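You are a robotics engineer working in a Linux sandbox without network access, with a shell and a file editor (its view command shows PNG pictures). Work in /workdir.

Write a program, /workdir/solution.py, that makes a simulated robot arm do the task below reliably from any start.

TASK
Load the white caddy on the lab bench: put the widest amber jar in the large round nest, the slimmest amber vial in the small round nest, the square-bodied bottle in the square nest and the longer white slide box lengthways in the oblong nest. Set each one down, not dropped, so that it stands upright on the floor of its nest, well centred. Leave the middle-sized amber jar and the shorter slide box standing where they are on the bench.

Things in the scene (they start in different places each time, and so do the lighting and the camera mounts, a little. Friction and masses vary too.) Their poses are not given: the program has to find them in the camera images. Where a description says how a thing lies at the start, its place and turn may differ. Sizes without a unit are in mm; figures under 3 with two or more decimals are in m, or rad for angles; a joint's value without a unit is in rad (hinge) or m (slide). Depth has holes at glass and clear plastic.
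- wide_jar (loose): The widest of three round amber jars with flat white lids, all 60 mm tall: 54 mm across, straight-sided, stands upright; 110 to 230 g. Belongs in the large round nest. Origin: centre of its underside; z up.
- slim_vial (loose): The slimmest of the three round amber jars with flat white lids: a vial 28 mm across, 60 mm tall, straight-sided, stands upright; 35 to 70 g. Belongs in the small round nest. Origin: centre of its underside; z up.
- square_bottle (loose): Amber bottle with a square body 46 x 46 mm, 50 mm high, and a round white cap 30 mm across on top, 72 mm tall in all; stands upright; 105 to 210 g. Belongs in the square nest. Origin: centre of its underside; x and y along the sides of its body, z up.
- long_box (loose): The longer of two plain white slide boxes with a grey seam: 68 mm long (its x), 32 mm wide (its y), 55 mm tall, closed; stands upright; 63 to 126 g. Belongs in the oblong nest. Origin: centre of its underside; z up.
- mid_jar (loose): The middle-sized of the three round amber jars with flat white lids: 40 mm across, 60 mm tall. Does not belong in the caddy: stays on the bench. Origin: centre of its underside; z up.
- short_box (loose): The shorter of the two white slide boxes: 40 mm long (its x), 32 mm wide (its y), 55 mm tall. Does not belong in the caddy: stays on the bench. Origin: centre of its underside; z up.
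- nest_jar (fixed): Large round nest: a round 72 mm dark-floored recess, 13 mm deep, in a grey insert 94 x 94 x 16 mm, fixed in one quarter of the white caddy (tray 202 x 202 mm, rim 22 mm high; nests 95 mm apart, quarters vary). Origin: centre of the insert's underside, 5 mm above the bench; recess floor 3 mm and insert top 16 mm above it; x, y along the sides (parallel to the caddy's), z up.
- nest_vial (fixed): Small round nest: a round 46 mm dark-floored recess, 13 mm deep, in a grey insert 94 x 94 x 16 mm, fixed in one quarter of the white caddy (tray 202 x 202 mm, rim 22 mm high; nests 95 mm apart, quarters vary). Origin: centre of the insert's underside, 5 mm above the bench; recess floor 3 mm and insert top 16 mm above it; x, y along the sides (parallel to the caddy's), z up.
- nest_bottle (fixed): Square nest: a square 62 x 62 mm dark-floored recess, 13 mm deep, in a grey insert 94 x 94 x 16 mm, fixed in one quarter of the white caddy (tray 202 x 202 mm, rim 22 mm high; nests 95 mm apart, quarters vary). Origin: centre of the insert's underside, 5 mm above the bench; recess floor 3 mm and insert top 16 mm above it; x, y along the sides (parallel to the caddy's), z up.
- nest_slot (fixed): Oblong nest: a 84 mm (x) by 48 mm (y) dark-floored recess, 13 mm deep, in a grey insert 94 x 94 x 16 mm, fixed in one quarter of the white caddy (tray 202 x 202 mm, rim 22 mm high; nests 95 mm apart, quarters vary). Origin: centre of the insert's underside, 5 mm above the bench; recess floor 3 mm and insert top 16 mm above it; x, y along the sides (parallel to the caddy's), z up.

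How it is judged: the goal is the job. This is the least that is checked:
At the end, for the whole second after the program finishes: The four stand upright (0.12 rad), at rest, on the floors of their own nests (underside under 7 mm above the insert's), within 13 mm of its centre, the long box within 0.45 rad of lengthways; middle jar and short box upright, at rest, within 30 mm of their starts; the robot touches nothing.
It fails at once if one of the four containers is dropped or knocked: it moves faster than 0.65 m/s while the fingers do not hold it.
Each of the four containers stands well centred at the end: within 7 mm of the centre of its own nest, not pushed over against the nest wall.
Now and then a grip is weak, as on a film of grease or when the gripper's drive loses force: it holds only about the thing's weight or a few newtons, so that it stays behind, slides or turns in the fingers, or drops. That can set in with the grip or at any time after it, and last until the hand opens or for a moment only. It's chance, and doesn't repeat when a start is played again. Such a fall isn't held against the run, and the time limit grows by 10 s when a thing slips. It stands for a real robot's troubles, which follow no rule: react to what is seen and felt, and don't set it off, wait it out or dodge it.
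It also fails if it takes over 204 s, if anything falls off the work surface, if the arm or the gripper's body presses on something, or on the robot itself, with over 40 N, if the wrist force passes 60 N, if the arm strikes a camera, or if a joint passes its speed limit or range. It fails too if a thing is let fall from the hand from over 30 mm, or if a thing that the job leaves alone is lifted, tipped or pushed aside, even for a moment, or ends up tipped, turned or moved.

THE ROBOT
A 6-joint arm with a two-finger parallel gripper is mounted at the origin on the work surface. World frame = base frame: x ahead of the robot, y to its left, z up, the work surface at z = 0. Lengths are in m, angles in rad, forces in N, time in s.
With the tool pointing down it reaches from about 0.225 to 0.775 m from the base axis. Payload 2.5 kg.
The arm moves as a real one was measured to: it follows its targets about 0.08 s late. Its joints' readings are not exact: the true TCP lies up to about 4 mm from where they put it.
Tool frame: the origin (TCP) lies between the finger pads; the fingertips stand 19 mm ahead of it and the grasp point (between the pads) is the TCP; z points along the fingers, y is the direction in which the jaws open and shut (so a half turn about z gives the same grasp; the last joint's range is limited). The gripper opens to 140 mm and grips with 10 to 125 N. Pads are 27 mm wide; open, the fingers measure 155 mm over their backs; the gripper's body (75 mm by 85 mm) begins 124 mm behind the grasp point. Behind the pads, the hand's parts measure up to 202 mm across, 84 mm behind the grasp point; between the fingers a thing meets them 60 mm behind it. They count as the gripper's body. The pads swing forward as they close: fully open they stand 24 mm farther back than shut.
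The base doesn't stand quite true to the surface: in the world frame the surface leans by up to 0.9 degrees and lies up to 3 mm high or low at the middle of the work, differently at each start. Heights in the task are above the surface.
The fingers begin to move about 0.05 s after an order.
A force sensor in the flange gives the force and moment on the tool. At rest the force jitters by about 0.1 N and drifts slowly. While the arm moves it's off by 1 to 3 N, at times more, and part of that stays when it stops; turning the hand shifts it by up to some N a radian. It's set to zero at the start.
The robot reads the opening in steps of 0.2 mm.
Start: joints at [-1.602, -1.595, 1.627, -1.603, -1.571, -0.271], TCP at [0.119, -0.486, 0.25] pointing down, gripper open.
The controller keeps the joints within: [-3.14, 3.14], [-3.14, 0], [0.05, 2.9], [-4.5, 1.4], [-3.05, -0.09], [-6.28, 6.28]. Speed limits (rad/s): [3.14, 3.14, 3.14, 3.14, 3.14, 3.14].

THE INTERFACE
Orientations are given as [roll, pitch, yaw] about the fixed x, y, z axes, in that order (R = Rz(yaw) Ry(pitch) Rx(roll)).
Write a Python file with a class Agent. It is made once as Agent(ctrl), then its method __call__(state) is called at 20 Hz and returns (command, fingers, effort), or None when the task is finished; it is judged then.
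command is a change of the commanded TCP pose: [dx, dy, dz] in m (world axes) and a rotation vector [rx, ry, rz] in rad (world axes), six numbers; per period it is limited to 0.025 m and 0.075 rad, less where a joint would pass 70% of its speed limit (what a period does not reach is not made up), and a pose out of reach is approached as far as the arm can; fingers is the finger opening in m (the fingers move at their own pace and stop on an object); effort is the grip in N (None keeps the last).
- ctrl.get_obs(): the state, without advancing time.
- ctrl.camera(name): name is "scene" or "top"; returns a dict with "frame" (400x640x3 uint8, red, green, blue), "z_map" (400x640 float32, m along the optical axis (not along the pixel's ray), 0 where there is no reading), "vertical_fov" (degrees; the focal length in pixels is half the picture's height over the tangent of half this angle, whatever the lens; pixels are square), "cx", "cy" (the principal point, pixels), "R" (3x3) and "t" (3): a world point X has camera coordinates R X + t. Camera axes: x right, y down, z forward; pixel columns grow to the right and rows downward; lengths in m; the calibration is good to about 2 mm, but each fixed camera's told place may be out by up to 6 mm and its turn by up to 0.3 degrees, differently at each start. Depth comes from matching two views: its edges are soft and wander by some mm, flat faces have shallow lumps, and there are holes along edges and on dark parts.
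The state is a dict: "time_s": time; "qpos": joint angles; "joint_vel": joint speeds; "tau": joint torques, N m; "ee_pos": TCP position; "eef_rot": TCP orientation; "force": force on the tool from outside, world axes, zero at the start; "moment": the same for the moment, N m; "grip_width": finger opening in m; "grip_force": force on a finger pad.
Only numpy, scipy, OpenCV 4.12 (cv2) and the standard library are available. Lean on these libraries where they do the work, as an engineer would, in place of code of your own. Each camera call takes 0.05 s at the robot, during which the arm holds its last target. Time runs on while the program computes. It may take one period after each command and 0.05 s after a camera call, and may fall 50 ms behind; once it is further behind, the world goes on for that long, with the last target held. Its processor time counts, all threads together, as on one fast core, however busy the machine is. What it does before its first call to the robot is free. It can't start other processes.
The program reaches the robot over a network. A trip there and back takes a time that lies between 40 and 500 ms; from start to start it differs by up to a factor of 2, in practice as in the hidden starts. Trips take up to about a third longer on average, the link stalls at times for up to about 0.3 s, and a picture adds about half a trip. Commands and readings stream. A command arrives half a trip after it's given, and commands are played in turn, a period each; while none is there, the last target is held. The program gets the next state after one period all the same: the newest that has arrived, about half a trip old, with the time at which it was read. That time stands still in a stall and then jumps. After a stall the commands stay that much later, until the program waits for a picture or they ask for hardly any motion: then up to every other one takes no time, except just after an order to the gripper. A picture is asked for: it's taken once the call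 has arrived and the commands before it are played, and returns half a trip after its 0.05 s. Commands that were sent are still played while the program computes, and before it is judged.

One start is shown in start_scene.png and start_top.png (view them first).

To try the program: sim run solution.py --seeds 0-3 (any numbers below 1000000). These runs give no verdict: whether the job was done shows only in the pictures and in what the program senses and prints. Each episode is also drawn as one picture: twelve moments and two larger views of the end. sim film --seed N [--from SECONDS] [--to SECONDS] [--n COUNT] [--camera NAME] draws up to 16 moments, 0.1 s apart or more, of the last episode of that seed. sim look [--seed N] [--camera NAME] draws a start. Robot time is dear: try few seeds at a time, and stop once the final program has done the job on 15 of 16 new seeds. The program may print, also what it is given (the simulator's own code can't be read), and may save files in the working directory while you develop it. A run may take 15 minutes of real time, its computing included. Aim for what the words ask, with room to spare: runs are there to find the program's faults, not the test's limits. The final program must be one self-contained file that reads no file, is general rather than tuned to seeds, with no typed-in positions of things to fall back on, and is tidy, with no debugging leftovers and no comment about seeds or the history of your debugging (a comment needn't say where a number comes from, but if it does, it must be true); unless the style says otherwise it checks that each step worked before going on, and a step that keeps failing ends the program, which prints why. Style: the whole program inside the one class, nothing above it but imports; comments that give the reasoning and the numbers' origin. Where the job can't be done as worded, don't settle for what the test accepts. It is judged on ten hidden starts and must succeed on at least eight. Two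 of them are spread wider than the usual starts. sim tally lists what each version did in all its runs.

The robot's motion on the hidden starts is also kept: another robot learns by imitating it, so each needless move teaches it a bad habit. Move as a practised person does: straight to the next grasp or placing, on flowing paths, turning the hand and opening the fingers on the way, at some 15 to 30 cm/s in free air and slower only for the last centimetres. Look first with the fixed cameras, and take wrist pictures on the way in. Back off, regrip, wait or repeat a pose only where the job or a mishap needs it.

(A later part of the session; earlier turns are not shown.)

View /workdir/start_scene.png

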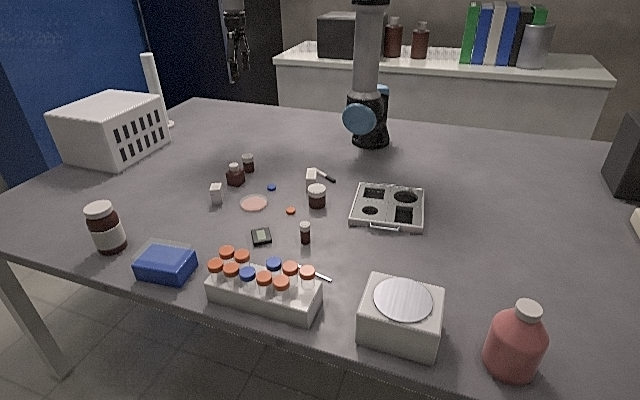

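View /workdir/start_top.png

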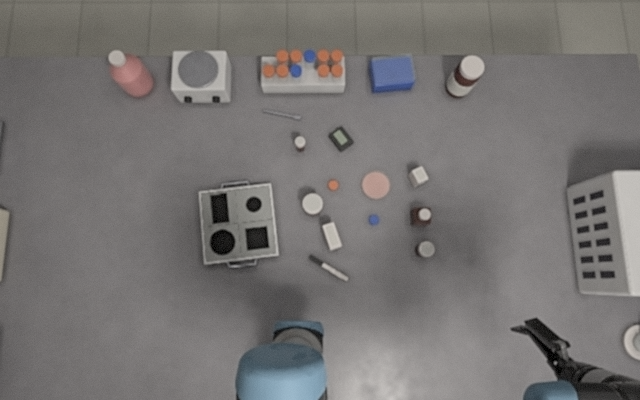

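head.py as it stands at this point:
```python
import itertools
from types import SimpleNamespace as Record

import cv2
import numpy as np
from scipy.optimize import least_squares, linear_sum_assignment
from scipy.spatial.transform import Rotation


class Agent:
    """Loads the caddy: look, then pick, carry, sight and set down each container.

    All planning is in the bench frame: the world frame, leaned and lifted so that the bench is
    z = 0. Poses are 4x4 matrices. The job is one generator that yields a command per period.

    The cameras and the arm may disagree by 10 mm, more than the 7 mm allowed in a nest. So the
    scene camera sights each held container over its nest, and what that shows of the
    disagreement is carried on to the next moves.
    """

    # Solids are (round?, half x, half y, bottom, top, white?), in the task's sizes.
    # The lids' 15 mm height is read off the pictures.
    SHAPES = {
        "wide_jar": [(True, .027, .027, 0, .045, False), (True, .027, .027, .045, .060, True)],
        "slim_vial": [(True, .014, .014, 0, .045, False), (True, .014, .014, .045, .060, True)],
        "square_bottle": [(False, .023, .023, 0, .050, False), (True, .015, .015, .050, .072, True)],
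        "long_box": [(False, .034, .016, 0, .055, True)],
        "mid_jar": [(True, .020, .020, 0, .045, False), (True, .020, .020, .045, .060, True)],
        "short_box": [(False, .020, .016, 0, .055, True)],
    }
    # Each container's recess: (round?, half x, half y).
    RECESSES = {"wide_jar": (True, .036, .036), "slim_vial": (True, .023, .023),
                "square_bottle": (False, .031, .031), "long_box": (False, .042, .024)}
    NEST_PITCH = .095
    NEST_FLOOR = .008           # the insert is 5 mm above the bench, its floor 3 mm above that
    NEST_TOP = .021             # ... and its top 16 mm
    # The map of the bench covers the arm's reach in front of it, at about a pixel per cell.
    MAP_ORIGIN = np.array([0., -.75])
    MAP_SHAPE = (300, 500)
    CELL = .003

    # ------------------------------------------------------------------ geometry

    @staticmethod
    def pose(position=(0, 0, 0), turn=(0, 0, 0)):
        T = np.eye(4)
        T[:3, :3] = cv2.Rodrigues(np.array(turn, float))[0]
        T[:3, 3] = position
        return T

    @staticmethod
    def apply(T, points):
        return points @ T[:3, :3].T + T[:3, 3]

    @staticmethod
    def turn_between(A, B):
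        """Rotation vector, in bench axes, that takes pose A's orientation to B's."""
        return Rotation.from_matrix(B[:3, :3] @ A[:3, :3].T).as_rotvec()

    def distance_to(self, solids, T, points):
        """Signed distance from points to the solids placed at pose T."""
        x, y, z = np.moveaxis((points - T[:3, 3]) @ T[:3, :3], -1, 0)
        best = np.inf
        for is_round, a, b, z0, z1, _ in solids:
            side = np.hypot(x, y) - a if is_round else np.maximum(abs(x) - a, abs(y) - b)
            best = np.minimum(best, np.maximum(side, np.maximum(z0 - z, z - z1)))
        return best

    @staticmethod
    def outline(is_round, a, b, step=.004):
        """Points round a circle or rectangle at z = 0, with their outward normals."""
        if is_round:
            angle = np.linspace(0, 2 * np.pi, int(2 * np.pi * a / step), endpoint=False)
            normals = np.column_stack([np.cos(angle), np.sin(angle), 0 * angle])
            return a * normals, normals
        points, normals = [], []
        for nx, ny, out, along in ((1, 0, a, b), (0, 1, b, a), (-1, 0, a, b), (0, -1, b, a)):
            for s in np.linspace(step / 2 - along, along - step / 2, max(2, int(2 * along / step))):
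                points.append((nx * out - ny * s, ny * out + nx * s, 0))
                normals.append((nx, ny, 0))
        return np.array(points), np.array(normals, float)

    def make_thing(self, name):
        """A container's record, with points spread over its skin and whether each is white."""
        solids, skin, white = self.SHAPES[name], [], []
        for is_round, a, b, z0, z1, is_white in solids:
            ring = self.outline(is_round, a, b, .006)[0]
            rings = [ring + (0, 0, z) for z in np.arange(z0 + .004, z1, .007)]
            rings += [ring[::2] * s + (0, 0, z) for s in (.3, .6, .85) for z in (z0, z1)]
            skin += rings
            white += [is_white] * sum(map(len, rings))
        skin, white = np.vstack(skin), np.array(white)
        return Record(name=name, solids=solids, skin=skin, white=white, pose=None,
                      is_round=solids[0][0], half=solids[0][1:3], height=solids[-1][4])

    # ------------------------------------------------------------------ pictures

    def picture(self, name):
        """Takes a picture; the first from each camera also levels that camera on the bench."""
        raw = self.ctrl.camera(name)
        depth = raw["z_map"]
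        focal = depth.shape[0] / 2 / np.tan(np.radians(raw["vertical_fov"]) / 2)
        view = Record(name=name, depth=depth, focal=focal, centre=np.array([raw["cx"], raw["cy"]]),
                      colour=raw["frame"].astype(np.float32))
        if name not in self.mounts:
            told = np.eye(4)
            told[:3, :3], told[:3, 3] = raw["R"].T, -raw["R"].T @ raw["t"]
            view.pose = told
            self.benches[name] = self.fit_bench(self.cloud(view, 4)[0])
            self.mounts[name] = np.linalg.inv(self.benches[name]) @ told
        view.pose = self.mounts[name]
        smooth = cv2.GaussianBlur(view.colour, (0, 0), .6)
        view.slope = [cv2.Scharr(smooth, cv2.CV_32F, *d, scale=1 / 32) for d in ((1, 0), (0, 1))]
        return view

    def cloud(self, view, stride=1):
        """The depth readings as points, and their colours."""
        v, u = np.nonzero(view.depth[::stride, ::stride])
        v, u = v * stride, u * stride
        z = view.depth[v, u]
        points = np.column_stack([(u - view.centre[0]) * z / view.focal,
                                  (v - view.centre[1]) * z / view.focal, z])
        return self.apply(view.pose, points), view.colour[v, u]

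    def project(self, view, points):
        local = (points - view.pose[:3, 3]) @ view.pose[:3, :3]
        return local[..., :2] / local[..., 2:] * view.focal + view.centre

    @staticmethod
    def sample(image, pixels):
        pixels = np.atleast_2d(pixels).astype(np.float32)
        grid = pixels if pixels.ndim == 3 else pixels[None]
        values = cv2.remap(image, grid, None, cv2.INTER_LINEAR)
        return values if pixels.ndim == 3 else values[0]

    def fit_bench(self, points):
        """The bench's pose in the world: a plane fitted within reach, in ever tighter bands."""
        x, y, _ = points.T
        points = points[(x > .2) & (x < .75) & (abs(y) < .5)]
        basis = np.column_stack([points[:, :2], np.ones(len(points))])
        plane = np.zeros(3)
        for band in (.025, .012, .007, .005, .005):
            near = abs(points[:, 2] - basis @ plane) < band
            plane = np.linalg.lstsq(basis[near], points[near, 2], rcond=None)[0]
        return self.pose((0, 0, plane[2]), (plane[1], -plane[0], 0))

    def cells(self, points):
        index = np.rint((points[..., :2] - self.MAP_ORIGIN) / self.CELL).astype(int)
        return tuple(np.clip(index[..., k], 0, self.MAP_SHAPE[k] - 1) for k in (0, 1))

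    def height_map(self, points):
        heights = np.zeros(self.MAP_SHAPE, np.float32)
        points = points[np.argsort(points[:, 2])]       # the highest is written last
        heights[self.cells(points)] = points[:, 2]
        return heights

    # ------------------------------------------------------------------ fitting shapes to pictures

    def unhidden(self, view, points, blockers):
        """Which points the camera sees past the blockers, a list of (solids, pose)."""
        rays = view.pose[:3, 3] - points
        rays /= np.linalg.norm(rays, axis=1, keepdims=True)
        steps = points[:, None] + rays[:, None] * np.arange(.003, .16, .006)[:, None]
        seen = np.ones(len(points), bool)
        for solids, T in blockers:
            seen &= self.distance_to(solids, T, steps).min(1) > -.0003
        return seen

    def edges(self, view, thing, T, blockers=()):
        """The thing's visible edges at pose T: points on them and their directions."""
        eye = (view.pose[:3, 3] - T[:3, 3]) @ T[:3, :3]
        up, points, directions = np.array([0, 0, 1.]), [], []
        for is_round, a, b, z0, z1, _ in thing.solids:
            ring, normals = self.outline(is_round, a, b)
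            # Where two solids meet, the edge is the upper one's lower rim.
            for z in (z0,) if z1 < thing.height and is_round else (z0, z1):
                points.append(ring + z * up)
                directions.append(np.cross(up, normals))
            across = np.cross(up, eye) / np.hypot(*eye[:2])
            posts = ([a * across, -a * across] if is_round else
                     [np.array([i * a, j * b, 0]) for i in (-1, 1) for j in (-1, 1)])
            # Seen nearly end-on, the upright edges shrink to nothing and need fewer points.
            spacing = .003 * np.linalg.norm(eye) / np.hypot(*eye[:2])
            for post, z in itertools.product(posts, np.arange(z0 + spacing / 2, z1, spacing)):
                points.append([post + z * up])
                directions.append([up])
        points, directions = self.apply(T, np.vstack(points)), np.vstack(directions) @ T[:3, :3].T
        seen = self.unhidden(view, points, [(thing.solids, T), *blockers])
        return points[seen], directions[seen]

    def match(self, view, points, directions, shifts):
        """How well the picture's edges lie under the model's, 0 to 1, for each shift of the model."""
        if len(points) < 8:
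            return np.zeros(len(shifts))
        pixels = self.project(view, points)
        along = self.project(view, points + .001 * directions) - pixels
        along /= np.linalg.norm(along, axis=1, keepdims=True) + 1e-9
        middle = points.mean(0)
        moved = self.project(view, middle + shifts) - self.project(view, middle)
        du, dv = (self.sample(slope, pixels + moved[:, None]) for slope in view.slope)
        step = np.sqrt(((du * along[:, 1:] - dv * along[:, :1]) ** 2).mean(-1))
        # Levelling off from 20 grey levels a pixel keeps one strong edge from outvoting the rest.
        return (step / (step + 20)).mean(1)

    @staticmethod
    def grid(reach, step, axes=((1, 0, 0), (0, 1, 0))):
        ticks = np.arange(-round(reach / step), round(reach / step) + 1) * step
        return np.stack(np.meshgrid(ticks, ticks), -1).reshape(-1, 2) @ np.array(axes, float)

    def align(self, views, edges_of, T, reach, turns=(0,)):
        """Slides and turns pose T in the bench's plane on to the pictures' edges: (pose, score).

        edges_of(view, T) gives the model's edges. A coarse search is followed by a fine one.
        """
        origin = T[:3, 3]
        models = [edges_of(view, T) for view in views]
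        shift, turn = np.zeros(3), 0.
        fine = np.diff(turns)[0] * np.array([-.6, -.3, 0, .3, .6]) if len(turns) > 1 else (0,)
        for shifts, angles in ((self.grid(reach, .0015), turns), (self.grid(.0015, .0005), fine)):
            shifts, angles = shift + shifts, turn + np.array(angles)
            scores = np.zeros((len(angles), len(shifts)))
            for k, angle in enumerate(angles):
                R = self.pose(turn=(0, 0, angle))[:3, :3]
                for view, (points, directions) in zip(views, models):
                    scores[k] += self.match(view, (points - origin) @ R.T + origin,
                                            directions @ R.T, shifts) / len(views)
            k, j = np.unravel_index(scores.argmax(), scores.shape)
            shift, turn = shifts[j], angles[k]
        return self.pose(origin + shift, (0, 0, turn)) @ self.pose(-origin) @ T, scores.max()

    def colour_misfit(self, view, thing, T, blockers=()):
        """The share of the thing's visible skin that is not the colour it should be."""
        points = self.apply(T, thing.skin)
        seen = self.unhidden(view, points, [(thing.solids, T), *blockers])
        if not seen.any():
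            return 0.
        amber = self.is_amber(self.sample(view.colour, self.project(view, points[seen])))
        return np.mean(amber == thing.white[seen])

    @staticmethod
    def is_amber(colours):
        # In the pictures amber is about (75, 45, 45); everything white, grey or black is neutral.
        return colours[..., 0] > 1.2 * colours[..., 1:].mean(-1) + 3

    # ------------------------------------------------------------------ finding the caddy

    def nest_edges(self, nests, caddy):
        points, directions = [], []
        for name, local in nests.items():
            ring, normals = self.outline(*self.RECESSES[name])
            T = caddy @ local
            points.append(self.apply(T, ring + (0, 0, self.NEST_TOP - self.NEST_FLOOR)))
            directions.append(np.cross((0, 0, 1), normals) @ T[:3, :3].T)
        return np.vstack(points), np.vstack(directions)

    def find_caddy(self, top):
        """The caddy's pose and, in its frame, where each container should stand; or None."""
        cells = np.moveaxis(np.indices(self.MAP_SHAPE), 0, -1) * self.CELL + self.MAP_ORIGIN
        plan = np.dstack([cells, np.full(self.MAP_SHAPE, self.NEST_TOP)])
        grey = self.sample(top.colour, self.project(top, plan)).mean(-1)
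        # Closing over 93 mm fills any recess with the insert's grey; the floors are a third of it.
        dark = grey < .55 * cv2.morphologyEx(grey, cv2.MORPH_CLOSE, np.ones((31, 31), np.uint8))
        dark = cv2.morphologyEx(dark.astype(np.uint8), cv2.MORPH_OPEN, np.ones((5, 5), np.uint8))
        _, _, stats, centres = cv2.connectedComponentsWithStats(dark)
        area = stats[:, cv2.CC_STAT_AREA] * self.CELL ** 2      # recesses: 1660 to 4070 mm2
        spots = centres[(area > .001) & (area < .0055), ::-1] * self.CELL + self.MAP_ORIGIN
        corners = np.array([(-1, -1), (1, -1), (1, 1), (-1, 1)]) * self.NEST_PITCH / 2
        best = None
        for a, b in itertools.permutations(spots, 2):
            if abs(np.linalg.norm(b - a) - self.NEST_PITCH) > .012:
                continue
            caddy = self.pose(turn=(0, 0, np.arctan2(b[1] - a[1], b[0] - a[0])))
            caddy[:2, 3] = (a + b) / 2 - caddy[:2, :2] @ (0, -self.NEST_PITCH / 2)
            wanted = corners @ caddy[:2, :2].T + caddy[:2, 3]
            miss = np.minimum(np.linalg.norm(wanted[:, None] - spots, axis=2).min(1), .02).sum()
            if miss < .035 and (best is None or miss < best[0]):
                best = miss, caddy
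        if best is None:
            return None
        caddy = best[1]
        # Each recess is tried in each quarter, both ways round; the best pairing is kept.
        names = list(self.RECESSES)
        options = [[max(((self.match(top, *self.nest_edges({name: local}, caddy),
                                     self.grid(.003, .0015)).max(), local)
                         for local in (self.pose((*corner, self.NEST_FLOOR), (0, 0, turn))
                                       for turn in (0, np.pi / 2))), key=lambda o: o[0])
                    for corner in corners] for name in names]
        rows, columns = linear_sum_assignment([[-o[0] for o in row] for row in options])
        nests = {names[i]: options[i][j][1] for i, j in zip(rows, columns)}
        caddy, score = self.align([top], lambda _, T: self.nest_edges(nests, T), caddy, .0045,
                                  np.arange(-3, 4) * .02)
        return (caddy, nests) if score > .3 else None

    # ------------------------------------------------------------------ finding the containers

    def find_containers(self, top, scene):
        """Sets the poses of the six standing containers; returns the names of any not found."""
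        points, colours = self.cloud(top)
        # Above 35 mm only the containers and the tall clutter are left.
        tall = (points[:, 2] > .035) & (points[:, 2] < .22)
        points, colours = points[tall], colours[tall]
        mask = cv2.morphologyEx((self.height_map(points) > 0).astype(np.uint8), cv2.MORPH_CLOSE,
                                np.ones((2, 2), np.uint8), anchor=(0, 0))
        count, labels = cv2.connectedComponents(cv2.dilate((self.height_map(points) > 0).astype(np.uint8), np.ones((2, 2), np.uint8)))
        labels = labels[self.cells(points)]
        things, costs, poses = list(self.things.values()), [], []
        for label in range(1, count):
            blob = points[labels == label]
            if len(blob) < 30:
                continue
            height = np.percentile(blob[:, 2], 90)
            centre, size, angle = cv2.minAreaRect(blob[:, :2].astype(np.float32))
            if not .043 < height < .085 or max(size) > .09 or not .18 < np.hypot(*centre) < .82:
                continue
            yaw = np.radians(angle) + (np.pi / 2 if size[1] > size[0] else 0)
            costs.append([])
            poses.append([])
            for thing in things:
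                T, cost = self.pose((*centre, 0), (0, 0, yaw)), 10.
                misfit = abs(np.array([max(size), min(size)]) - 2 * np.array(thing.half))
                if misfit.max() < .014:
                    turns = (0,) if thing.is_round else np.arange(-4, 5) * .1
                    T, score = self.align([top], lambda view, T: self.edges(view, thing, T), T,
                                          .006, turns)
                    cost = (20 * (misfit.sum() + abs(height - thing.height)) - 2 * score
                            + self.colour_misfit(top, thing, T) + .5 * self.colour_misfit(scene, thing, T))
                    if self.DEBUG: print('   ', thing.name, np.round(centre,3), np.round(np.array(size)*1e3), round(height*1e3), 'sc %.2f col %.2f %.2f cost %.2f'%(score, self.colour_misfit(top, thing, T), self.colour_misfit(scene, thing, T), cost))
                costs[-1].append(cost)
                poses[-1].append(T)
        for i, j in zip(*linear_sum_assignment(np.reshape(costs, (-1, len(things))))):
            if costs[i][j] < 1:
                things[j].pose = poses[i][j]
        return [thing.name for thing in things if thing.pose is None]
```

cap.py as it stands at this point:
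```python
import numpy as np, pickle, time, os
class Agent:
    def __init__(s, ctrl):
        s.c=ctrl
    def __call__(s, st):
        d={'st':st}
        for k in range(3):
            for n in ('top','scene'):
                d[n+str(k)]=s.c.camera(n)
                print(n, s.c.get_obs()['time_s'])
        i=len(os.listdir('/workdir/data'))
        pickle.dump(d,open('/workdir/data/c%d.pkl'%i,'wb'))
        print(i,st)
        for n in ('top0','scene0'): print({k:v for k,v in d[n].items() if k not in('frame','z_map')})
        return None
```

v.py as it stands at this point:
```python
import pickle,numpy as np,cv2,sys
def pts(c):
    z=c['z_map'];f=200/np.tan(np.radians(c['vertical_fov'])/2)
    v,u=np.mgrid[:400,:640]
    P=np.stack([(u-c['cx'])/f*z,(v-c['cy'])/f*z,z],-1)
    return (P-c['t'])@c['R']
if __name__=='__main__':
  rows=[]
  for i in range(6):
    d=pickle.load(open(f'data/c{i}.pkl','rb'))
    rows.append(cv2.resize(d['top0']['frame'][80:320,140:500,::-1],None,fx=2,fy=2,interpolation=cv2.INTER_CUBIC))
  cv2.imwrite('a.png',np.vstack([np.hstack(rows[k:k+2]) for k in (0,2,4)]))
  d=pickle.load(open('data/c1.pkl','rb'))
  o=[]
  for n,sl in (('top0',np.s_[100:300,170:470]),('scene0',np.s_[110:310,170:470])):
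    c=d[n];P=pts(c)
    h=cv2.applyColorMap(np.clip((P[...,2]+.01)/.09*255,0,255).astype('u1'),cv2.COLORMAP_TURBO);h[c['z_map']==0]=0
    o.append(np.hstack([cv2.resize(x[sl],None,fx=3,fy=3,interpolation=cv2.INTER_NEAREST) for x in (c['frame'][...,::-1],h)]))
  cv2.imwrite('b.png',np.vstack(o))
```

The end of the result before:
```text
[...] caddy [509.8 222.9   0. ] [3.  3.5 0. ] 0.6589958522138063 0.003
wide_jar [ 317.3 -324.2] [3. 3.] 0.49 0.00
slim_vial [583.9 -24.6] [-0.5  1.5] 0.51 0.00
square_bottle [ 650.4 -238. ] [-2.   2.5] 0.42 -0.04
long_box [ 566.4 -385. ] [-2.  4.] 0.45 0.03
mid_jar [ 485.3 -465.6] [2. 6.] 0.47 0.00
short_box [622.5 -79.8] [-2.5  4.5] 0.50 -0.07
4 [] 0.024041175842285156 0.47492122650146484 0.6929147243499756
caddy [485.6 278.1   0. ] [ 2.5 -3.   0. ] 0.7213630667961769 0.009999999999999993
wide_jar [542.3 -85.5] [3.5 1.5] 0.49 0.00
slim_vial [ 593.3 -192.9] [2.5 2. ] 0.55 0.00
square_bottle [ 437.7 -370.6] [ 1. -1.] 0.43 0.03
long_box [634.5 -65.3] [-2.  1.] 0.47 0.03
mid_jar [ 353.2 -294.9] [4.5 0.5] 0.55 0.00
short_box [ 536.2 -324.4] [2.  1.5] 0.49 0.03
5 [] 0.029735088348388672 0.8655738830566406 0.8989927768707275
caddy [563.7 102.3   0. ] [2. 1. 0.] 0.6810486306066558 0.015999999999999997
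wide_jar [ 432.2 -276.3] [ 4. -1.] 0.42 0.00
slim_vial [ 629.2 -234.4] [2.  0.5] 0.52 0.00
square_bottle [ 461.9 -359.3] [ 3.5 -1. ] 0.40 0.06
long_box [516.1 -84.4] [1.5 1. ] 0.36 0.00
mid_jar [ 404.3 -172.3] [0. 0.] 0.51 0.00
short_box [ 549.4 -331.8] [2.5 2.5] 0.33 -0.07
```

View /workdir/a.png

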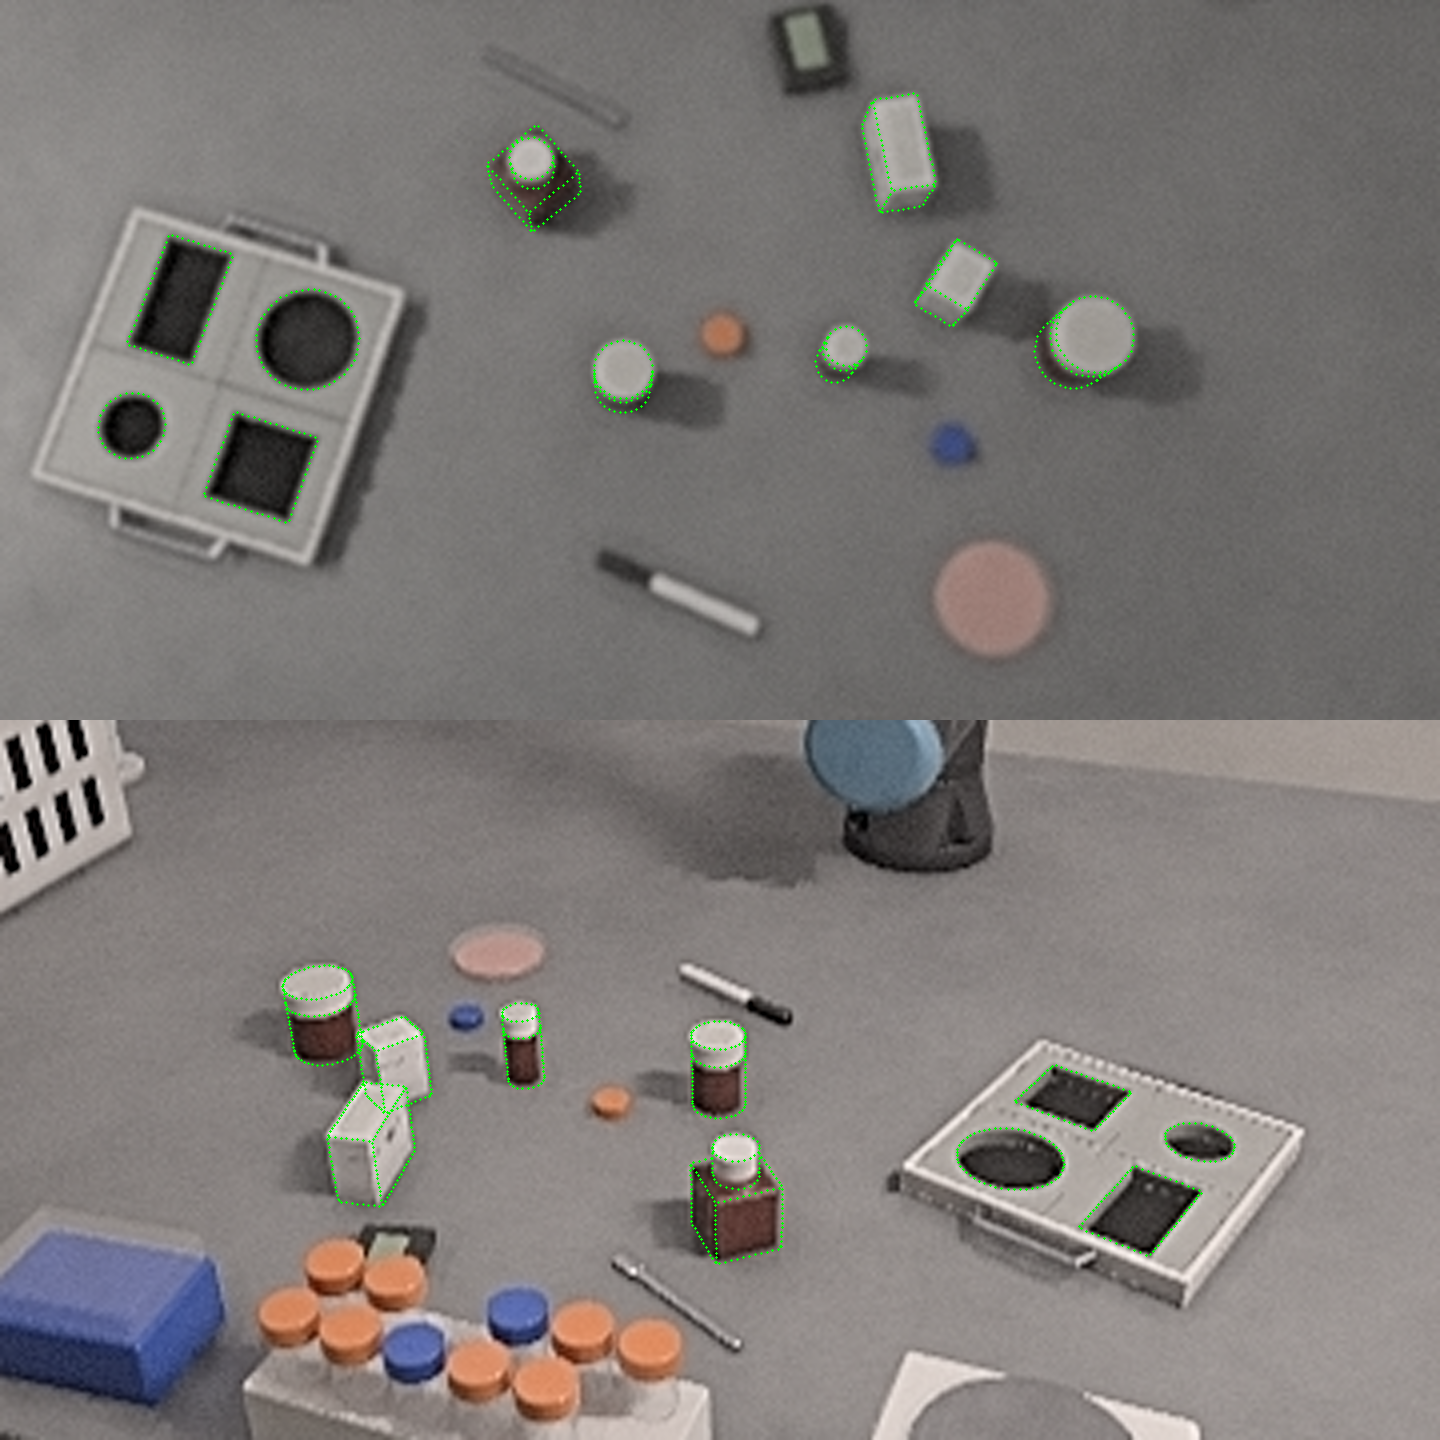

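```bash
cd /workdir; python3 - <<'E'
s=open('head.py').read()
s=s.replace('''    CELL = .003

''','''    CELL = .003

    PERIOD = .05
    SPEED = .28                 # in free air
    ACCELERATION = .8
    TURN_RATE = 1.3             # under the 1.5 rad/s that a command may ask for
    # Six times the heaviest load's weight on each pad, yet light enough for the load to slide
    # in the fingers long before the wrist's 60 N limit.
    GRIP = 15.
    # The fingertips stand 19 mm ahead of the TCP: this keeps them 25 mm above a container's
    # underside, 11 mm clear of the caddy's rim and of the flat things on the bench.
    GRIP_HEIGHT = .044
    SIGHT_HEIGHT = .048         # a held container's underside when sighted over its nest
    CENTRED = .005              # what counts as done, with 2 mm of the 7 kept for measuring error
    TRIES = 5                   # for each container
    # The arm has a UR5e's proportions; these are its Denavit-Hartenberg lengths, and the
    # 225 mm from flange to TCP that makes them agree with the start pose.
    ARM = Record(d1=.1625, a2=-.425, a3=-.3922, d4=.1333, d5=.0997, d6=.0996 + .225)
    JOINT_RANGE = np.array([(-3.14, 3.14), (-3.14, 0), (.05, 2.9), (-4.5, 1.4), (-3.05, -.09)])

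    def __init__(self, ctrl):
        cv2.setNumThreads(1)    # all threads' time counts, and the pictures are small
        self.ctrl = ctrl
        self.things = {name: self.make_thing(name) for name in self.SHAPES}
        self.mounts, self.benches = {}, {}
        self.opening = .14
        self.held = None
        self.steps = self.job()

    def __call__(self, state):
        self.state = state
        try:
            return next(self.steps, None)
        except RuntimeError as reason:
            print("Giving up:", reason)
            return None

''')
s=s.replace('''        solids, skin, white = self.SHAPES[name], [], []
        for is_round, a, b, z0, z1, is_white in solids:
            ring = self.outline(is_round, a, b, .006)[0]
            rings = [ring + (0, 0, z) for z in np.arange(z0 + .004, z1, .007)]
            rings += [ring[::2] * s + (0, 0, z) for s in (.3, .6, .85) for z in (z0, z1)]
            skin += rings
            white += [is_white] * sum(map(len, rings))
        skin, white = np.vstack(skin), np.array(white)
        return Record(name=name, solids=solids, skin=skin, white=white, pose=None,
                      is_round=solids[0][0], half=solids[0][1:3], height=solids[-1][4])
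''','''        solids, skin, normals, white, hull = self.SHAPES[name], [], [], [], []
        for is_round, a, b, z0, z1, is_white in solids:
            ring, out = self.outline(is_round, a, b, .007)
            rings = [(ring + (0, 0, z), out) for z in np.arange(z0 + .005, z1 - .003, .008)]
            rings += [(ring[::2] * scale + (0, 0, z), 0 * out[::2] + (0, 0, facing))
                      for scale in (.4, .8) for z, facing in ((z0, -1), (z1, 1))]
            for points, facing in rings:
                skin.append(points)
                normals.append(facing)
                white += [is_white] * len(points)
            hull += [ring + (0, 0, z0), ring + (0, 0, z1)]
        return Record(name=name, solids=solids, is_round=solids[0][0], half=solids[0][1:3],
                      height=solids[-1][4], skin=np.vstack(skin), normals=np.vstack(normals),
                      white=np.array(white), hull=np.vstack(hull), pose=None, tries=0)
''')
s=s.replace('''        seen = self.unhidden(view, points, [(thing.solids, T), *blockers])
        if not seen.any():
            return 0.
''','''        toward = view.pose[:3, 3] - T[:3, 3]
        # Faces seen at a glancing angle are only a pixel or two wide, and so of mixed colour.
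        seen = thing.normals @ (toward @ T[:3, :3]) > .45 * np.linalg.norm(toward)
        seen[seen] = self.unhidden(view, points[seen], [(thing.solids, T), *blockers])
        if not seen.any():
            return 0.
''')
s=s.replace('''        points, colours = self.cloud(top)
        # Above 35 mm only the containers and the tall clutter are left.
        tall = (points[:, 2] > .035) & (points[:, 2] < .22)
        points, colours = points[tall], colours[tall]
        mask = cv2.morphologyEx((self.height_map(points) > 0).astype(np.uint8), cv2.MORPH_CLOSE,
                                np.ones((2, 2), np.uint8), anchor=(0, 0))
        count, labels = cv2.connectedComponents(cv2.dilate((self.height_map(points) > 0).astype(np.uint8), np.ones((2, 2), np.uint8)))
        labels = labels[self.cells(points)]
        things, costs, poses = list(self.things.values()), [], []
        for label in range(1, count):
            blob = points[labels == label]
            if len(blob) < 30:
                continue
''','''        points = self.cloud(top)
        things, costs, poses = list(self.things.values()), [], []
        # Above 35 mm only the containers and the tall clutter are left; the hand is above 220.
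        for blob in self.blobs(points[(points[:, 2] > .035) & (points[:, 2] < .22)]):
''')
s=s.replace('''    def find_containers(''','''    def blobs(self, points):
        """Splits points into groups that touch in plan; the vial's lid alone gives some 70."""
        mask = np.zeros(self.MAP_SHAPE, np.uint8)
        mask[self.cells(points)] = 1
        labels = cv2.connectedComponents(cv2.dilate(mask, np.ones((2, 2), np.uint8)))[1]
        labels = labels[self.cells(points)]
        return [points[labels == label] for label in np.flatnonzero(np.bincount(labels) >= 30)]

    def find_containers(''')
s=s.replace('''readings as points, and their colours."""''','''readings as points."""''').replace("points), view.colour[v, u]","points)").replace("self.cloud(view, 4)[0]","self.cloud(view, 4)")
s=s.replace('''+ self.colour_misfit(top, thing, T) + .5 * self.colour_misfit(scene, thing, T))''','''+ .5 * sum(self.colour_misfit(view, thing, T) for view in (top, scene)))''')
s='\n'.join(l for l in s.split('\n') if 'DEBUG' not in l)
s=s.replace("if costs[i][j] < 1:","if costs[i][j] < .2:")
s+='''
    def first_look(self):
        """Finds everything, and ties the two cameras and the arm to one bench frame."""
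        top, scene = self.picture("top"), self.picture("scene")
        found = self.find_caddy(top)
        if found is None:
            return "the caddy"
        caddy, nests = found
        # Each camera may be out by 6 mm and 0.3 degrees, another 6 mm at this distance. The
        # caddy shows by how much they differ, and half-way between is the best guess.
        seen, score = self.align([scene], lambda _, T: self.nest_edges(nests, T), caddy, .024)
        if score < .3:
            return "the caddy in the scene picture"
        half = (seen - caddy)[:3, 3] / 2
        top.pose[:3, 3] += half
        scene.pose[:3, 3] -= half
        caddy[:3, 3] += half
        self.caddy, self.nests = caddy, {name: caddy @ local for name, local in nests.items()}
        missing = self.find_containers(top, scene)
        if missing:
            return ", ".join(missing)

        # The bench lies within 3 mm of z = 0 at the middle of the work, which is better than
        # the cameras know it: they give its lean, and only a third of the height they measure.
        middle = np.mean([T[:3, 3] for T in (caddy, *(t.pose for t in self.things.values()))], 0)
        self.bench = self.pose(np.mean([T[:3, 3] for T in self.benches.values()], 0), np.mean(
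            [self.turn_between(np.eye(4), T) for T in self.benches.values()], 0))
        self.bench[2, 3] -= self.apply(self.bench, middle)[2] * 2 / 3
        # Variances of the hand's true place, then of the load's place in the hand.
        self.doubt = np.diag([.004, .004, .0025, 0, 0, 0]) ** 2

        top.depth = cv2.medianBlur(top.depth, 3)
        points = self.cloud(top)
        points = points[(points[:, 2] > .008) & (points[:, 2] < .22)]
        for thing in self.things.values():      # soft depth edges smear a thing by some 15 mm
            points = points[self.distance_to(thing.solids, thing.pose, points) > .015]
        in_caddy = abs((points - caddy[:3, 3]) @ caddy[:3, :2]).max(1) < .105
        points[in_caddy, 2] = .022              # its rim, without the depth noise
        self.fixtures = cv2.morphologyEx(self.height_map(points), cv2.MORPH_CLOSE,
                                         np.ones((3, 3), np.uint8))
        return None

    # ------------------------------------------------------------------ the arm and the hand

    def measured(self):
        """The TCP's pose in the world, as last read."""
        return self.pose(self.state["ee_pos"],
                         Rotation.from_euler("xyz", self.state["eef_rot"]).as_rotvec())

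    def on_bench(self, world_pose):
        return np.linalg.inv(self.bench) @ world_pose

    def arm_for(self, hand):
        """Shoulder, elbow and wrist places for a hand pose, or None if it is out of easy reach."""
        arm, axis = self.ARM, hand[:3, 2]
        wrist = hand[:3, 3] - arm.d6 * axis
        radius = np.hypot(*wrist[:2])
        if radius < .22:        # nearer, the base would have to whip round
            return None
        pan = np.arctan2(wrist[1], wrist[0]) - np.arcsin(arm.d4 / radius)
        ahead, left = np.array([(np.cos(pan), np.sin(pan), 0), (-np.sin(pan), np.cos(pan), 0)])
        if abs(axis @ left) > .9:       # the wrist is nearly stretched straight
            return None
        link = np.cross(axis, left)
        link /= np.linalg.norm(link)
        shoulder, knuckle = np.array([0, 0, arm.d1]), wrist - arm.d5 * link
        span = knuckle - arm.d4 * left - shoulder
        length = np.linalg.norm(span)
        if not .2 < length < arm.a2 + arm.a3 - .015:
            return None
        rise = np.arctan2(span[2], span @ ahead) + np.arccos(
            (arm.a2 ** 2 + length ** 2 - arm.a3 ** 2) / (2 * arm.a2 * length))
        elbow = shoulder + arm.a2 * (np.cos(rise) * ahead + (0, 0, np.sin(rise)))
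        return np.array([shoulder, elbow, shoulder + span, knuckle, wrist, hand[:3, 3]])

    @staticmethod
    def pad_setback(opening):
        """How far the pads stand back from where they do when shut: 24 mm when fully open."""
        return .024 * (opening / .14) ** 2

    def hand_points(self, opening):
        """Points on the outside of the hand, in the tool frame, from the task's sizes."""
        tip, inner = .019 - self.pad_setback(opening), opening / 2
        profile = [(inner, tip), (inner + .008, tip), (inner + .009, tip - .025),
                   (inner + .012, tip - .048), (inner + .026, tip - .063), (inner + .038, -.084)]
        fingers = [(x, side * y, z) for y, z in profile for side in (-1, 1)
                   for x in (-.0135, 0, .0135)]
        body = [(x, y, z) for x in (-.038, 0, .038) for y in (-.043, 0, .043)
                for z in (-.124, -.18, -.25, -.32)]
        return np.array(fingers + body + [(-.0135, 0, -.06), (.0135, 0, -.06)])

    def others(self, thing):
        return [(t.solids, t.pose) for t in self.things.values()
                if t is not thing and t.pose is not None]

    # ------------------------------------------------------------------ planning

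    def obstacles(self, margins, without=None):
        """Height maps of all that stands on the bench, widened by each margin."""
        heights = self.fixtures.copy()
        for thing in self.things.values():
            if thing is not without and thing.pose is not None:
                hull = self.apply(thing.pose, thing.hull)
                rows, columns = self.cells(hull)
                outline = cv2.convexHull(np.column_stack([columns, rows]).astype(np.int32))
                layer = cv2.fillConvexPoly(np.zeros_like(heights), outline, hull[:, 2].max())
                heights = np.maximum(heights, layer)
        sizes = [2 * round(margin / self.CELL) + 1 for margin in margins]
        return [cv2.dilate(heights, cv2.getStructuringElement(cv2.MORPH_ELLIPSE, (n, n)))
                for n in sizes]

    def crowding(self, maps, points):
        """A cost that rises steeply as points come within 15, 9, 6 and 3 mm of something."""
        cells = self.cells(points)
        return sum(cost * np.any(heights[cells] + .003 > points[:, 2])
                   for cost, heights in zip((.5, 1.5, 4, 20), maps))

    def nearest_twin(self, hand, start):
        """Of a hand pose and its half turn, the one less far round from start, and that angle."""
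        twins = [hand, hand @ self.pose(turn=(0, 0, np.pi))]
        turns = [self.turn_between(start, T) for T in twins]
        # A turn to the left unwinds the last joint; keep it a good way inside its 6.28 rad.
        wound = [abs(self.state["qpos"][5] - turn[2]) > 4 for turn in turns]
        k = int(np.argmin([np.linalg.norm(turn) + 10 * w for turn, w in zip(turns, wound)]))
        return twins[k], np.linalg.norm(turns[k])

    def plan_move(self, thing):
        """The best way to take an upright container to its nest: grasp, opening and placing."""
        maps = self.obstacles((.015, .009, .006, .003), without=thing)
        start, nest = self.on_bench(self.target), self.nests[thing.name]
        sight = self.mounts["scene"][:2, 3] - nest[:2, 3]
        sight /= np.linalg.norm(sight)
        count = 12 if thing.is_round else 2
        symmetry = 24 if thing.is_round else 4 if thing.half[0] == thing.half[1] else 2
        best, placings = None, {}
        for k in range(count):
            width = 2 * thing.half[1 - k % 2]
            grip = (self.pose((0, 0, self.GRIP_HEIGHT - self.pad_setback(width)),
                              (0, 0, k * np.pi / count)) @ self.pose(turn=(np.pi, 0, 0)))
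            grasp, turn = self.nearest_twin(thing.pose @ grip, start)
            # 16 mm a side is four times the doubt about the hand's place; 11 will do if crowded.
            cost, opening = min(
                (extra + self.crowding(maps, self.apply(grasp, self.hand_points(width + room))),
                 width + room) for extra, room in ((0, .032), (1.2, .022)))
            cost += .5 * turn + 30 * (width - 2 * min(thing.half))
            if self.arm_for(grasp) is None:
                continue
            for j in range(symmetry):
                # Hand yaws at the nest recur, in steps of 15 degrees: each is judged once.
                key = (k * 12 // count + j * 24 // symmetry) % 12, width
                place = nest @ self.pose(turn=(0, 0, j * 2 * np.pi / symmetry)) @ \\
                    np.linalg.inv(thing.pose) @ grasp
                if key not in placings:
                    # A finger turned to the scene camera hides the load from it.
                    placings[key] = (self.crowding(maps, self.apply(place, self.hand_points(width + .016)))
                                     + 1.2 * abs(place[:2, 1] @ sight) ** 2)
                swing = np.arccos(np.clip(place[:3, 1] @ grasp[:3, 1], -1, 1))
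                total = cost + placings[key] + .7 * swing
                if best is None or total < best.cost:
                    best = Record(cost=total, grasp=grasp, opening=opening, width=width, place=place)
        return best

    def route(self, goal):
        """A path from the hand to goal, as positions and progress of the turn.

        It leaves and arrives upright, with rounded corners, no higher than need be, and bows
        round tall things where that is shorter than going over.
        """
        start = self.on_bench(self.target)
        body = self.hand_points(max(self.opening, self.state["grip_width"], self.next_opening))
        margin = .015
        if self.held is not None:
            body = np.vstack([body, self.apply(self.load, self.held.hull[::2])])
            margin = .028       # room for a load that slides down the pads
        heights = self.obstacles([.018], without=self.held)[0]
        a, b, turn = start[:3, 3], goal[:3, 3], self.turn_between(start, goal)
        span = max(np.hypot(*(b - a)[:2]), .05)
        side = np.array([a[1] - b[1], b[0] - a[0]]) / span
        t = np.linspace(0, 1, 14)[:, None]

        def shape(bow, z_out, z_in):
            line = np.array([(0, a[2]), (0, z_out), (span, z_in), (span, b[2])])
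            pieces = [line[0] + t * 0]
            for corner, end, other in ((line[1], line[0], line[2]), (line[2], line[3], line[1])):
                upright = corner + (0, max(end[1] - corner[1], -.06))
                level = corner + (other - corner) * min(.5, .09 / span)
                bend = (1 - t) ** 2 * upright + 2 * t * (1 - t) * corner + t ** 2 * level
                pieces.append(np.vstack([end + t[::2] * (upright - end), bend]))
            out, back = pieces[1], pieces[2][::-1]
            middle = np.linspace(out[-1], back[0], int(span / .015) + 2)
            s, z = np.vstack([out, middle, back]).T
            u = s / span
            xy = a[:2] + u[:, None] * (b - a)[:2] + (4 * bow * u * (1 - u))[:, None] * side
            return np.column_stack([xy, z]), u

        best = None
        for bow in (0, .04, -.04, .08, -.08) if span > .15 else (0,):
            z_out, z_in = a[2], b[2] + .02
            for _ in range(12):
                points, u = shape(bow, z_out, z_in)
                eased = u * u * (3 - 2 * u)
                turned = Rotation.from_rotvec(eased[:, None] * turn).as_matrix() @ start[:3, :3]
                swept = points[:, None] + body @ turned.transpose(0, 2, 1)
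                # Straight above either end the way is known to be free; the margin grows from there.
                away = np.minimum(u, 1 - u) * span
                lack = ((heights[self.cells(swept)] - swept[..., 2]).max(1)
                        + np.minimum(margin, .006 + .5 * away)) * (away > .003)
                k = lack.argmax()
                if lack[k] < .002:
                    break
                z_out += lack[k] * min(1, 2 * (1 - u[k]))
                z_in += lack[k] * min(1, 2 * u[k])
            # Height counts extra, being how far a load can fall; so does passing near the base.
            cost = (np.linalg.norm(np.diff(points, axis=0), axis=1).sum() + 20 * max(lack[k], 0)
                    + (self.held is not None) * (z_out + z_in) / 2
                    + 10 * max(0, .27 - np.hypot(*points[:, :2].T).min()))
            if best is None or cost < best[0]:
                best = cost, points, eased
        return best[1:]

    def pace(self, points, progress, angle, end_speed=0.):
        """Resamples a path at one point a period, within the speed, turn and acceleration limits."""
        path = np.column_stack([points, progress * angle * self.SPEED / self.TURN_RATE])
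        length = np.r_[0, np.linalg.norm(np.diff(path, axis=0), axis=1).cumsum()]
        s = np.linspace(0, length[-1], int(length[-1] / .002) + 3)
        step = max(s[1], 1e-6)
        even = np.column_stack([np.interp(s, length, column) for column in points.T])
        bend = np.linalg.norm(np.gradient(np.gradient(even, axis=0), axis=0), axis=1) / step ** 2
        bend = uniform_filter1d(bend, 9)
        speed = np.minimum(self.SPEED, np.sqrt(1.5 * self.ACCELERATION / (bend + 1e-6)))
        speed = np.minimum(speed, .04 + 5 * (s[-1] - s))        # gently over the last centimetres
        speed[0], speed[-1] = 0, end_speed
        reach = 2 * self.ACCELERATION * s
        speed = np.sqrt(np.minimum(
            np.minimum.accumulate(speed ** 2 - reach) + reach,
            np.minimum.accumulate((speed ** 2 + reach)[::-1])[::-1] - reach).clip(0))
        times = np.r_[0, (2 * step / (speed[1:] + speed[:-1] + 1e-6)).cumsum()]
        ticks = np.linspace(0, times[-1], int(times[-1] / self.PERIOD) + 2)[1:]
        at = np.interp(ticks, times, s)
        return [np.interp(at, length, column) for column in (*points.T, progress)]

    # ------------------------------------------------------------------ moving

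    def command(self, hand=None):
        """The order that takes the hand to a pose in the bench frame, or holds it still."""
        target = self.target if hand is None else self.bench @ hand
        change = np.r_[(target - self.target)[:3, 3], self.turn_between(self.target, target)]
        self.target = target
        return change, self.opening, self.GRIP

    def load_slipped(self):
        return self.held is not None and abs(self.state["grip_width"] - self.held_width) > .004

    def follow(self, goal, points, progress, end_speed=0.):
        """Streams a path. Returns False, having braked, if the load has slipped."""
        start = self.on_bench(self.target)
        turn = self.turn_between(start, goal)
        steps = np.column_stack(self.pace(points, progress, np.linalg.norm(turn), end_speed))
        at, rate = -1., 1.
        while at < len(steps) - 1 and rate > 0:
            if np.linalg.norm(self.state["force"]) > 35:
                raise RuntimeError("the hand ran into something")
            if rate < 1 or self.load_slipped():
                rate -= .2
            at += max(rate, 0)
            *position, part = (np.interp(at, np.arange(len(steps)), column) for column in steps.T)
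            hand = self.pose(turn=part * turn) @ start
            hand[:3, 3] = position
            if part > .02:      # by now the fingers are clear of what they have just let go
                self.opening = self.next_opening
            yield self.command(hand)
        return rate == 1

    def travel(self, goal, opening=None):
        self.next_opening = self.opening if opening is None else opening
        return (yield from self.follow(goal, *self.route(goal)))

    def wait_until(self, condition, seconds):
        for _ in range(round(seconds / self.PERIOD)):
            if condition():
                return True
            yield self.command()
        return condition()

    # ------------------------------------------------------------------ picking and placing

    def pick(self, thing, plan):
        """Goes to the container and grips it; returns whether it is in the fingers."""
        yield from self.travel(plan.grasp, plan.opening)
        self.opening = 0.
        yield self.command()
        yield from self.wait_until(lambda: self.state["grip_width"] < plan.width - .006 or (
            self.state["grip_force"] > 2 and self.state["grip_width"] < plan.width + .004), 3)
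        if abs(self.state["grip_width"] - plan.width) > .005:
            return False
        self.held, self.held_width = thing, self.state["grip_width"]
        self.load = np.linalg.inv(plan.grasp) @ thing.pose
        # Closing centres the load between the pads. Along them it keeps the hand's error, plus
        # some 2 mm by which that error differs across the bench and the load was mislocated.
        carry = np.eye(6)
        carry[3:] = np.hstack([-np.diag([1, 0, 1]) @ plan.grasp[:3, :3].T, np.zeros((3, 3))])
        self.doubt = carry @ self.doubt @ carry.T + np.diag([5, 5, 3, 20, 8, 15]) ** 2 * 1e-8
        return True

    def correct(self, axes, miss, noise):
        """Kalman update: along these axes the load is off by miss from where it was thought."""
        hand = self.on_bench(self.target)
        H = axes @ np.hstack([np.eye(3), hand[:3, :3]])
        gain = self.doubt @ H.T @ np.linalg.inv(H @ self.doubt @ H.T + noise ** 2 * np.eye(len(H)))
        change = gain @ miss
        self.doubt -= gain @ H @ self.doubt
        self.bench[:3, 3] -= self.bench[:3, :3] @ change[:3]
        self.load[:3, 3] += change[3:]

    def sight_load(self):
        """Finds the held container in a scene picture and corrects where it is thought to be."""
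        thing = self.held
        yield self.command()    # the arm trails its target by 0.08 s
        yield self.command()
        view = self.picture("scene")
        hand = self.on_bench(self.target)
        T = hand @ self.load
        ray = view.pose[:3, 3] - T[:3, 3]
        right = np.cross((0, 0, 1), ray)
        axes = np.array([right, np.cross(ray, right)])
        axes /= np.linalg.norm(axes, axis=1, keepdims=True)
        fingers = [([(False, .016, .007, -.12, .021, False)],
                    hand @ self.pose((0, side * (self.held_width / 2 + .005), 0))) for side in (-1, 1)]
        edges = self.edges(view, thing, T, fingers + self.others(thing))
        shifts = self.grid(.015, .001, axes)
        scores = self.match(view, *edges, shifts)
        shifts = shifts[scores.argmax()] + self.grid(.001, .00025, axes)
        scores = self.match(view, *edges, shifts)
        miss = axes @ shifts[scores.argmax()]
        self.note("sight", thing.name, miss * 1e3, scores.max(), T=T, edges=edges, shift=shifts[scores.argmax()], view=view)
        self.correct(axes, miss, .0008)
        return True

    def set_down(self, spot):
        """Lowers the load on to the spot until it is felt to stand, then lets go."""
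        rest = self.state["force"][2]
        hand = self.on_bench(self.target)
        goal = hand.copy()
        goal[:3, 3] += (spot - hand @ self.load)[:3, 3] + (0, 0, .004)
        t = np.linspace(0, 1, 20)
        sideways = np.minimum(1, 1.6 * t)
        sideways = sideways * (2 - sideways)
        points = hand[:3, 3] + np.column_stack([sideways, sideways, t]) * (goal - hand)[:3, 3]
        yield from self.follow(goal, points, t, .01)
        for k in range(60):
            if self.state["force"][2] - rest > 4:
                break
            goal[2, 3] -= .0003
            yield self.command(goal)
        z = (self.on_bench(self.measured()) @ self.load)[2, 3]
        self.note("touch", k, (spot[2, 3] - z) * 1e3)
        self.correct(np.array([[0, 0, 1.]]), [spot[2, 3] - z], .0006)
        T = self.on_bench(self.measured()) @ self.load
        self.note("left at", (T - spot)[:3, 3] * 1e3, self.bench[:3, 3] * 1e3)
        for k in range(10):
            yield self.command()
        self.held.pose, self.held = spot.copy(), None
        self.opening = self.held_width + .016
        yield from self.wait_until(lambda: self.state["grip_width"] > self.held_width + .005, 3)

    def job(self):
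        self.target = self.measured()
        missing = self.first_look()
        if missing:
            raise RuntimeError(f"could not find {missing}")
        todo = [self.things[name] for name in self.RECESSES]
        while todo:
            here, eye = self.on_bench(self.target)[:3, 3], self.mounts["scene"][:3, 3]
            todo.sort(key=lambda t: np.linalg.norm(t.pose[:3, 3] - here) - np.linalg.norm((t.pose - self.nests[t.name])[:3, 3])
                      - 2 * np.linalg.norm(self.nests[t.name][:3, 3] - eye))
            thing = todo.pop(0)
            plan = self.plan_move(thing)
            self.note("plan", thing.name, plan.cost, plan.opening)
            if not (yield from self.pick(thing, plan)):
                raise RuntimeError("missed")
            if not (yield from self.travel(self.pose((0, 0, self.SIGHT_HEIGHT - self.NEST_FLOOR)) @ plan.place)):
                raise RuntimeError("slipped")
            yield from self.sight_load()
            yield from self.set_down(plan.place @ self.load @ np.linalg.inv(self.pose()) * 1 if False else self.spot(plan, thing))

    def spot(self, plan, thing):
        T = plan.place @ self.load
        T[:3, 3] = self.nests[thing.name][:3, 3]
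        return T
'''
s=s.replace("plan.place @ self.load @ np.linalg.inv(self.pose()) * 1 if False else ","")
s=s.replace("a2=-.425, a3=-.3922","a2=.425, a3=.3922").replace("from scipy.optimize","from scipy.ndimage import uniform_filter1d\nfrom scipy.optimize")
open('work.py','w').write(s)
E
cat > wrap.txt <<'E'

import pickle, time, os
np.set_printoptions(precision=2, suppress=True, linewidth=200)
Base = Agent
class Agent(Base):
    def __init__(s, ctrl):
        s.L = dict(states=[], pics=[], notes=[]); s.real = ctrl; s.tail = None
        class P:
            def camera(_, n):
                r = ctrl.camera(n); s.L['pics'].append((n, ctrl.get_obs(), r)); return r
            def get_obs(_): return ctrl.get_obs()
        super().__init__(P())
    def note(s, *a, **k):
        print('%.2f' % s.state['time_s'], *[('%.3f' % x if isinstance(x, float) else x) for x in a])
        if 'view' in k: k['view'] = len(s.L['pics']) - 1
        s.L['notes'].append((s.state['time_s'], a, k))
    def after(s):
        s.note('END')
        if not hasattr(s, 'fixtures'): return
        s.held = None
        if not getattr(s, 'clear_view', False):
            g = s.on_bench(s.target); g[:3, 3] = (.2, .45, .25)
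            yield from s.travel(g)
        yield s.command()
        v = s.picture('top'); s.picture('scene')
        out = []
        for n, N in s.nests.items():
            th = s.things[n]
            T, sc = s.align([v], lambda v, T: s.edges(v, th, T), N, .012, (0,) if th.is_round else np.arange(-3, 4) * .05)
            out.append('%s %s t%.2f s%.2f' % (n, (T - N)[:2, 3] * 1e3, s.turn_between(N, T)[2], sc))
        print('FINAL', ' | '.join(out))
    def __call__(s, st):
        t = time.process_time()
        if s.tail is None:
            r = super().__call__(st)
            if r is None: s.tail = s.after()
        if s.tail is not None:
            s.state = st
            try: r = next(s.tail, None)
            except RuntimeError as e: r = None
        s.L['states'].append(dict(st, cmd=r, target=s.target.copy(), cpu=time.process_time() - t))
        if r is None:
            s.L['attrs'] = {k: getattr(s, k, None) for k in ('mounts', 'benches', 'bench', 'nests', 'caddy', 'things')}
            name = 'log_%d.pkl' % (time.time() * 1000 % 1e8)
            pickle.dump(s.L, open('/workdir/data/' + name, 'wb')); print(name)
        return r
E
cat work.py wrap.txt > dev.py
cat > fake.py <<'E'
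import pickle,time,sys,numpy as np
from scipy.spatial.transform import Rotation as Ro
exec(open('work.py').read())
np.set_printoptions(precision=3,suppress=True)
for i in range(6):
    d=pickle.load(open(f'data/c{i}.pkl','rb'))
    class C:
        def camera(s,n):return d[n+'0']
    a=Agent(C());a.note=lambda *x,**k:None;a.state=d['st'];a.target=a.measured()
    t=time.thread_time();print(a.first_look(),time.thread_time()-t)
    for n in a.RECESSES:
        th=a.things[n];t=time.thread_time();p=a.plan_move(th);t1=time.thread_time();a.next_opening=p.opening
        P,u=a.route(p.grasp);t2=time.thread_time();S=np.array(a.pace(P,u,1.));a.command(p.grasp)
        a.held=th;a.load=np.linalg.inv(p.grasp)@th.pose;a.state['grip_width']=p.width;a.opening=a.next_opening=0
        P2,u=a.route(a.pose((0,0,.04))@p.place);S2=np.array(a.pace(P2,u,1.));a.command(p.place);a.held=None;th.pose=a.nests[n]
        print(n,th.pose[:2,3],'cost %.2f open %.3f'%(p.cost,p.opening),'cpu %.3f %.3f'%(t1-t,t2-t1),'z %.3f %.3f'%(P[:,2].max(),P2[:,2].max()),S.shape[1],S2.shape[1],np.linalg.norm(np.diff(S[:3]),axis=0).max())
print(a.arm_for(a.measured()))
E
OPENBLAS_NUM_THREADS=1 python3 fake.py
```

```text
None 5.998964689000001
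wide_jar [0.537 0.203] cost 0.72 open 0.086 cpu 0.054 0.020 z 0.258 0.130 49 58 0.013516077726907966
slim_vial [0.473 0.321] cost 0.10 open 0.060 cpu 0.056 0.058 z 0.125 0.109 48 52 0.01339003192340136
square_bottle [0.446 0.23 ] cost 0.97 open 0.078 cpu 0.018 0.047 z 0.126 0.105 46 40 0.013472153118090023
long_box [0.564 0.294] cost 0.70 open 0.064 cpu 0.018 0.057 z 0.134 0.114 57 54 0.013689754159442602
None 0.7570839710000001
wide_jar [0.439 0.283] cost 0.65 open 0.086 cpu 0.081 0.019 z 0.250 0.116 65 39 0.01380407472614442
slim_vial [0.407 0.193] cost 0.42 open 0.060 cpu 0.075 0.041 z 0.125 0.116 62 52 0.013727870304624844
square_bottle [0.496 0.161] cost 1.14 open 0.078 cpu 0.017 0.058 z 0.127 0.108 59 49 0.013703238236034426
long_box [0.528 0.251] cost 0.69 open 0.064 cpu 0.016 0.059 z 0.135 0.158 60 64 0.013791381697201472
None 1.159920446000001
wide_jar [0.598 0.258] cost 0.86 open 0.086 cpu 0.093 0.047 z 0.248 0.137 52 49 0.013809667733077437
slim_vial [0.508 0.229] cost 0.16 open 0.060 cpu 0.106 0.047 z 0.125 0.111 49 41 0.013357658555318284
square_bottle [0.627 0.168] cost 0.97 open 0.078 cpu 0.016 0.061 z 0.127 0.144 67 62 0.013858776695519768
long_box [0.537 0.138] cost 1.10 open 0.064 cpu 0.012 0.058 z 0.135 0.139 71 64 0.013896066065214756
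None 0.6672355069999973
wide_jar [0.461 0.269] cost 0.66 open 0.086 cpu 0.078 0.015 z 0.258 0.109 39 57 0.012314206747628216
slim_vial [0.556 0.275] cost 0.20 open 0.060 cpu 0.087 0.041 z 0.124 0.118 45 39 0.013010277583452844
square_bottle [0.467 0.174] cost 0.34 open 0.078 cpu 0.017 0.040 z 0.127 0.110 58 48 0.013597637427835157
long_box [0.562 0.18 ] cost 0.39 open 0.064 cpu 0.010 0.049 z 0.135 0.110 61 55 0.01377297603603656
None 0.7720950129999977
wide_jar [0.433 0.237] cost 0.67 open 0.086 cpu 0.056 0.013 z 0.255 0.107 57 41 0.01374668044267923
slim_vial [0.527 0.222] cost 0.15 open 0.060 cpu 0.089 0.054 z 0.125 0.109 54 46 0.013537826544957278
square_bottle [0.541 0.316] cost 0.71 open 0.078 cpu 0.012 0.050 z 0.127 0.146 63 66 0.013854573048080559
long_box [0.448 0.331] cost 0.73 open 0.064 cpu 0.011 0.045 z 0.133 0.158 50 51 0.013555183443623341
None 1.2106481069999973
wide_jar [0.596 0.043] cost 0.79 open 0.086 cpu 0.074 0.024 z 0.244 0.144 46 46 0.013662250162634013
slim_vial [0.624 0.134] cost 0.21 open 0.060 cpu 0.077 0.042 z 0.124 0.154 43 46 0.012744871423891318
square_bottle [0.533 0.162] cost 0.93 open 0.078 cpu 0.006 0.046 z 0.127 0.149 58 56 0.013696412244330545
long_box [0.505 0.072] cost 1.44 open 0.064 cpu 0.013 0.040 z 0.131 0.115 41 32 0.013157462544265764
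[[ 0.     0.     0.163]
 [ 0.     0.01   0.587]
 [-0.011 -0.382  0.575]
 [ 0.122 -0.386  0.575]
 [ 0.119 -0.486  0.575]
 [ 0.119 -0.486  0.25 ]]
```

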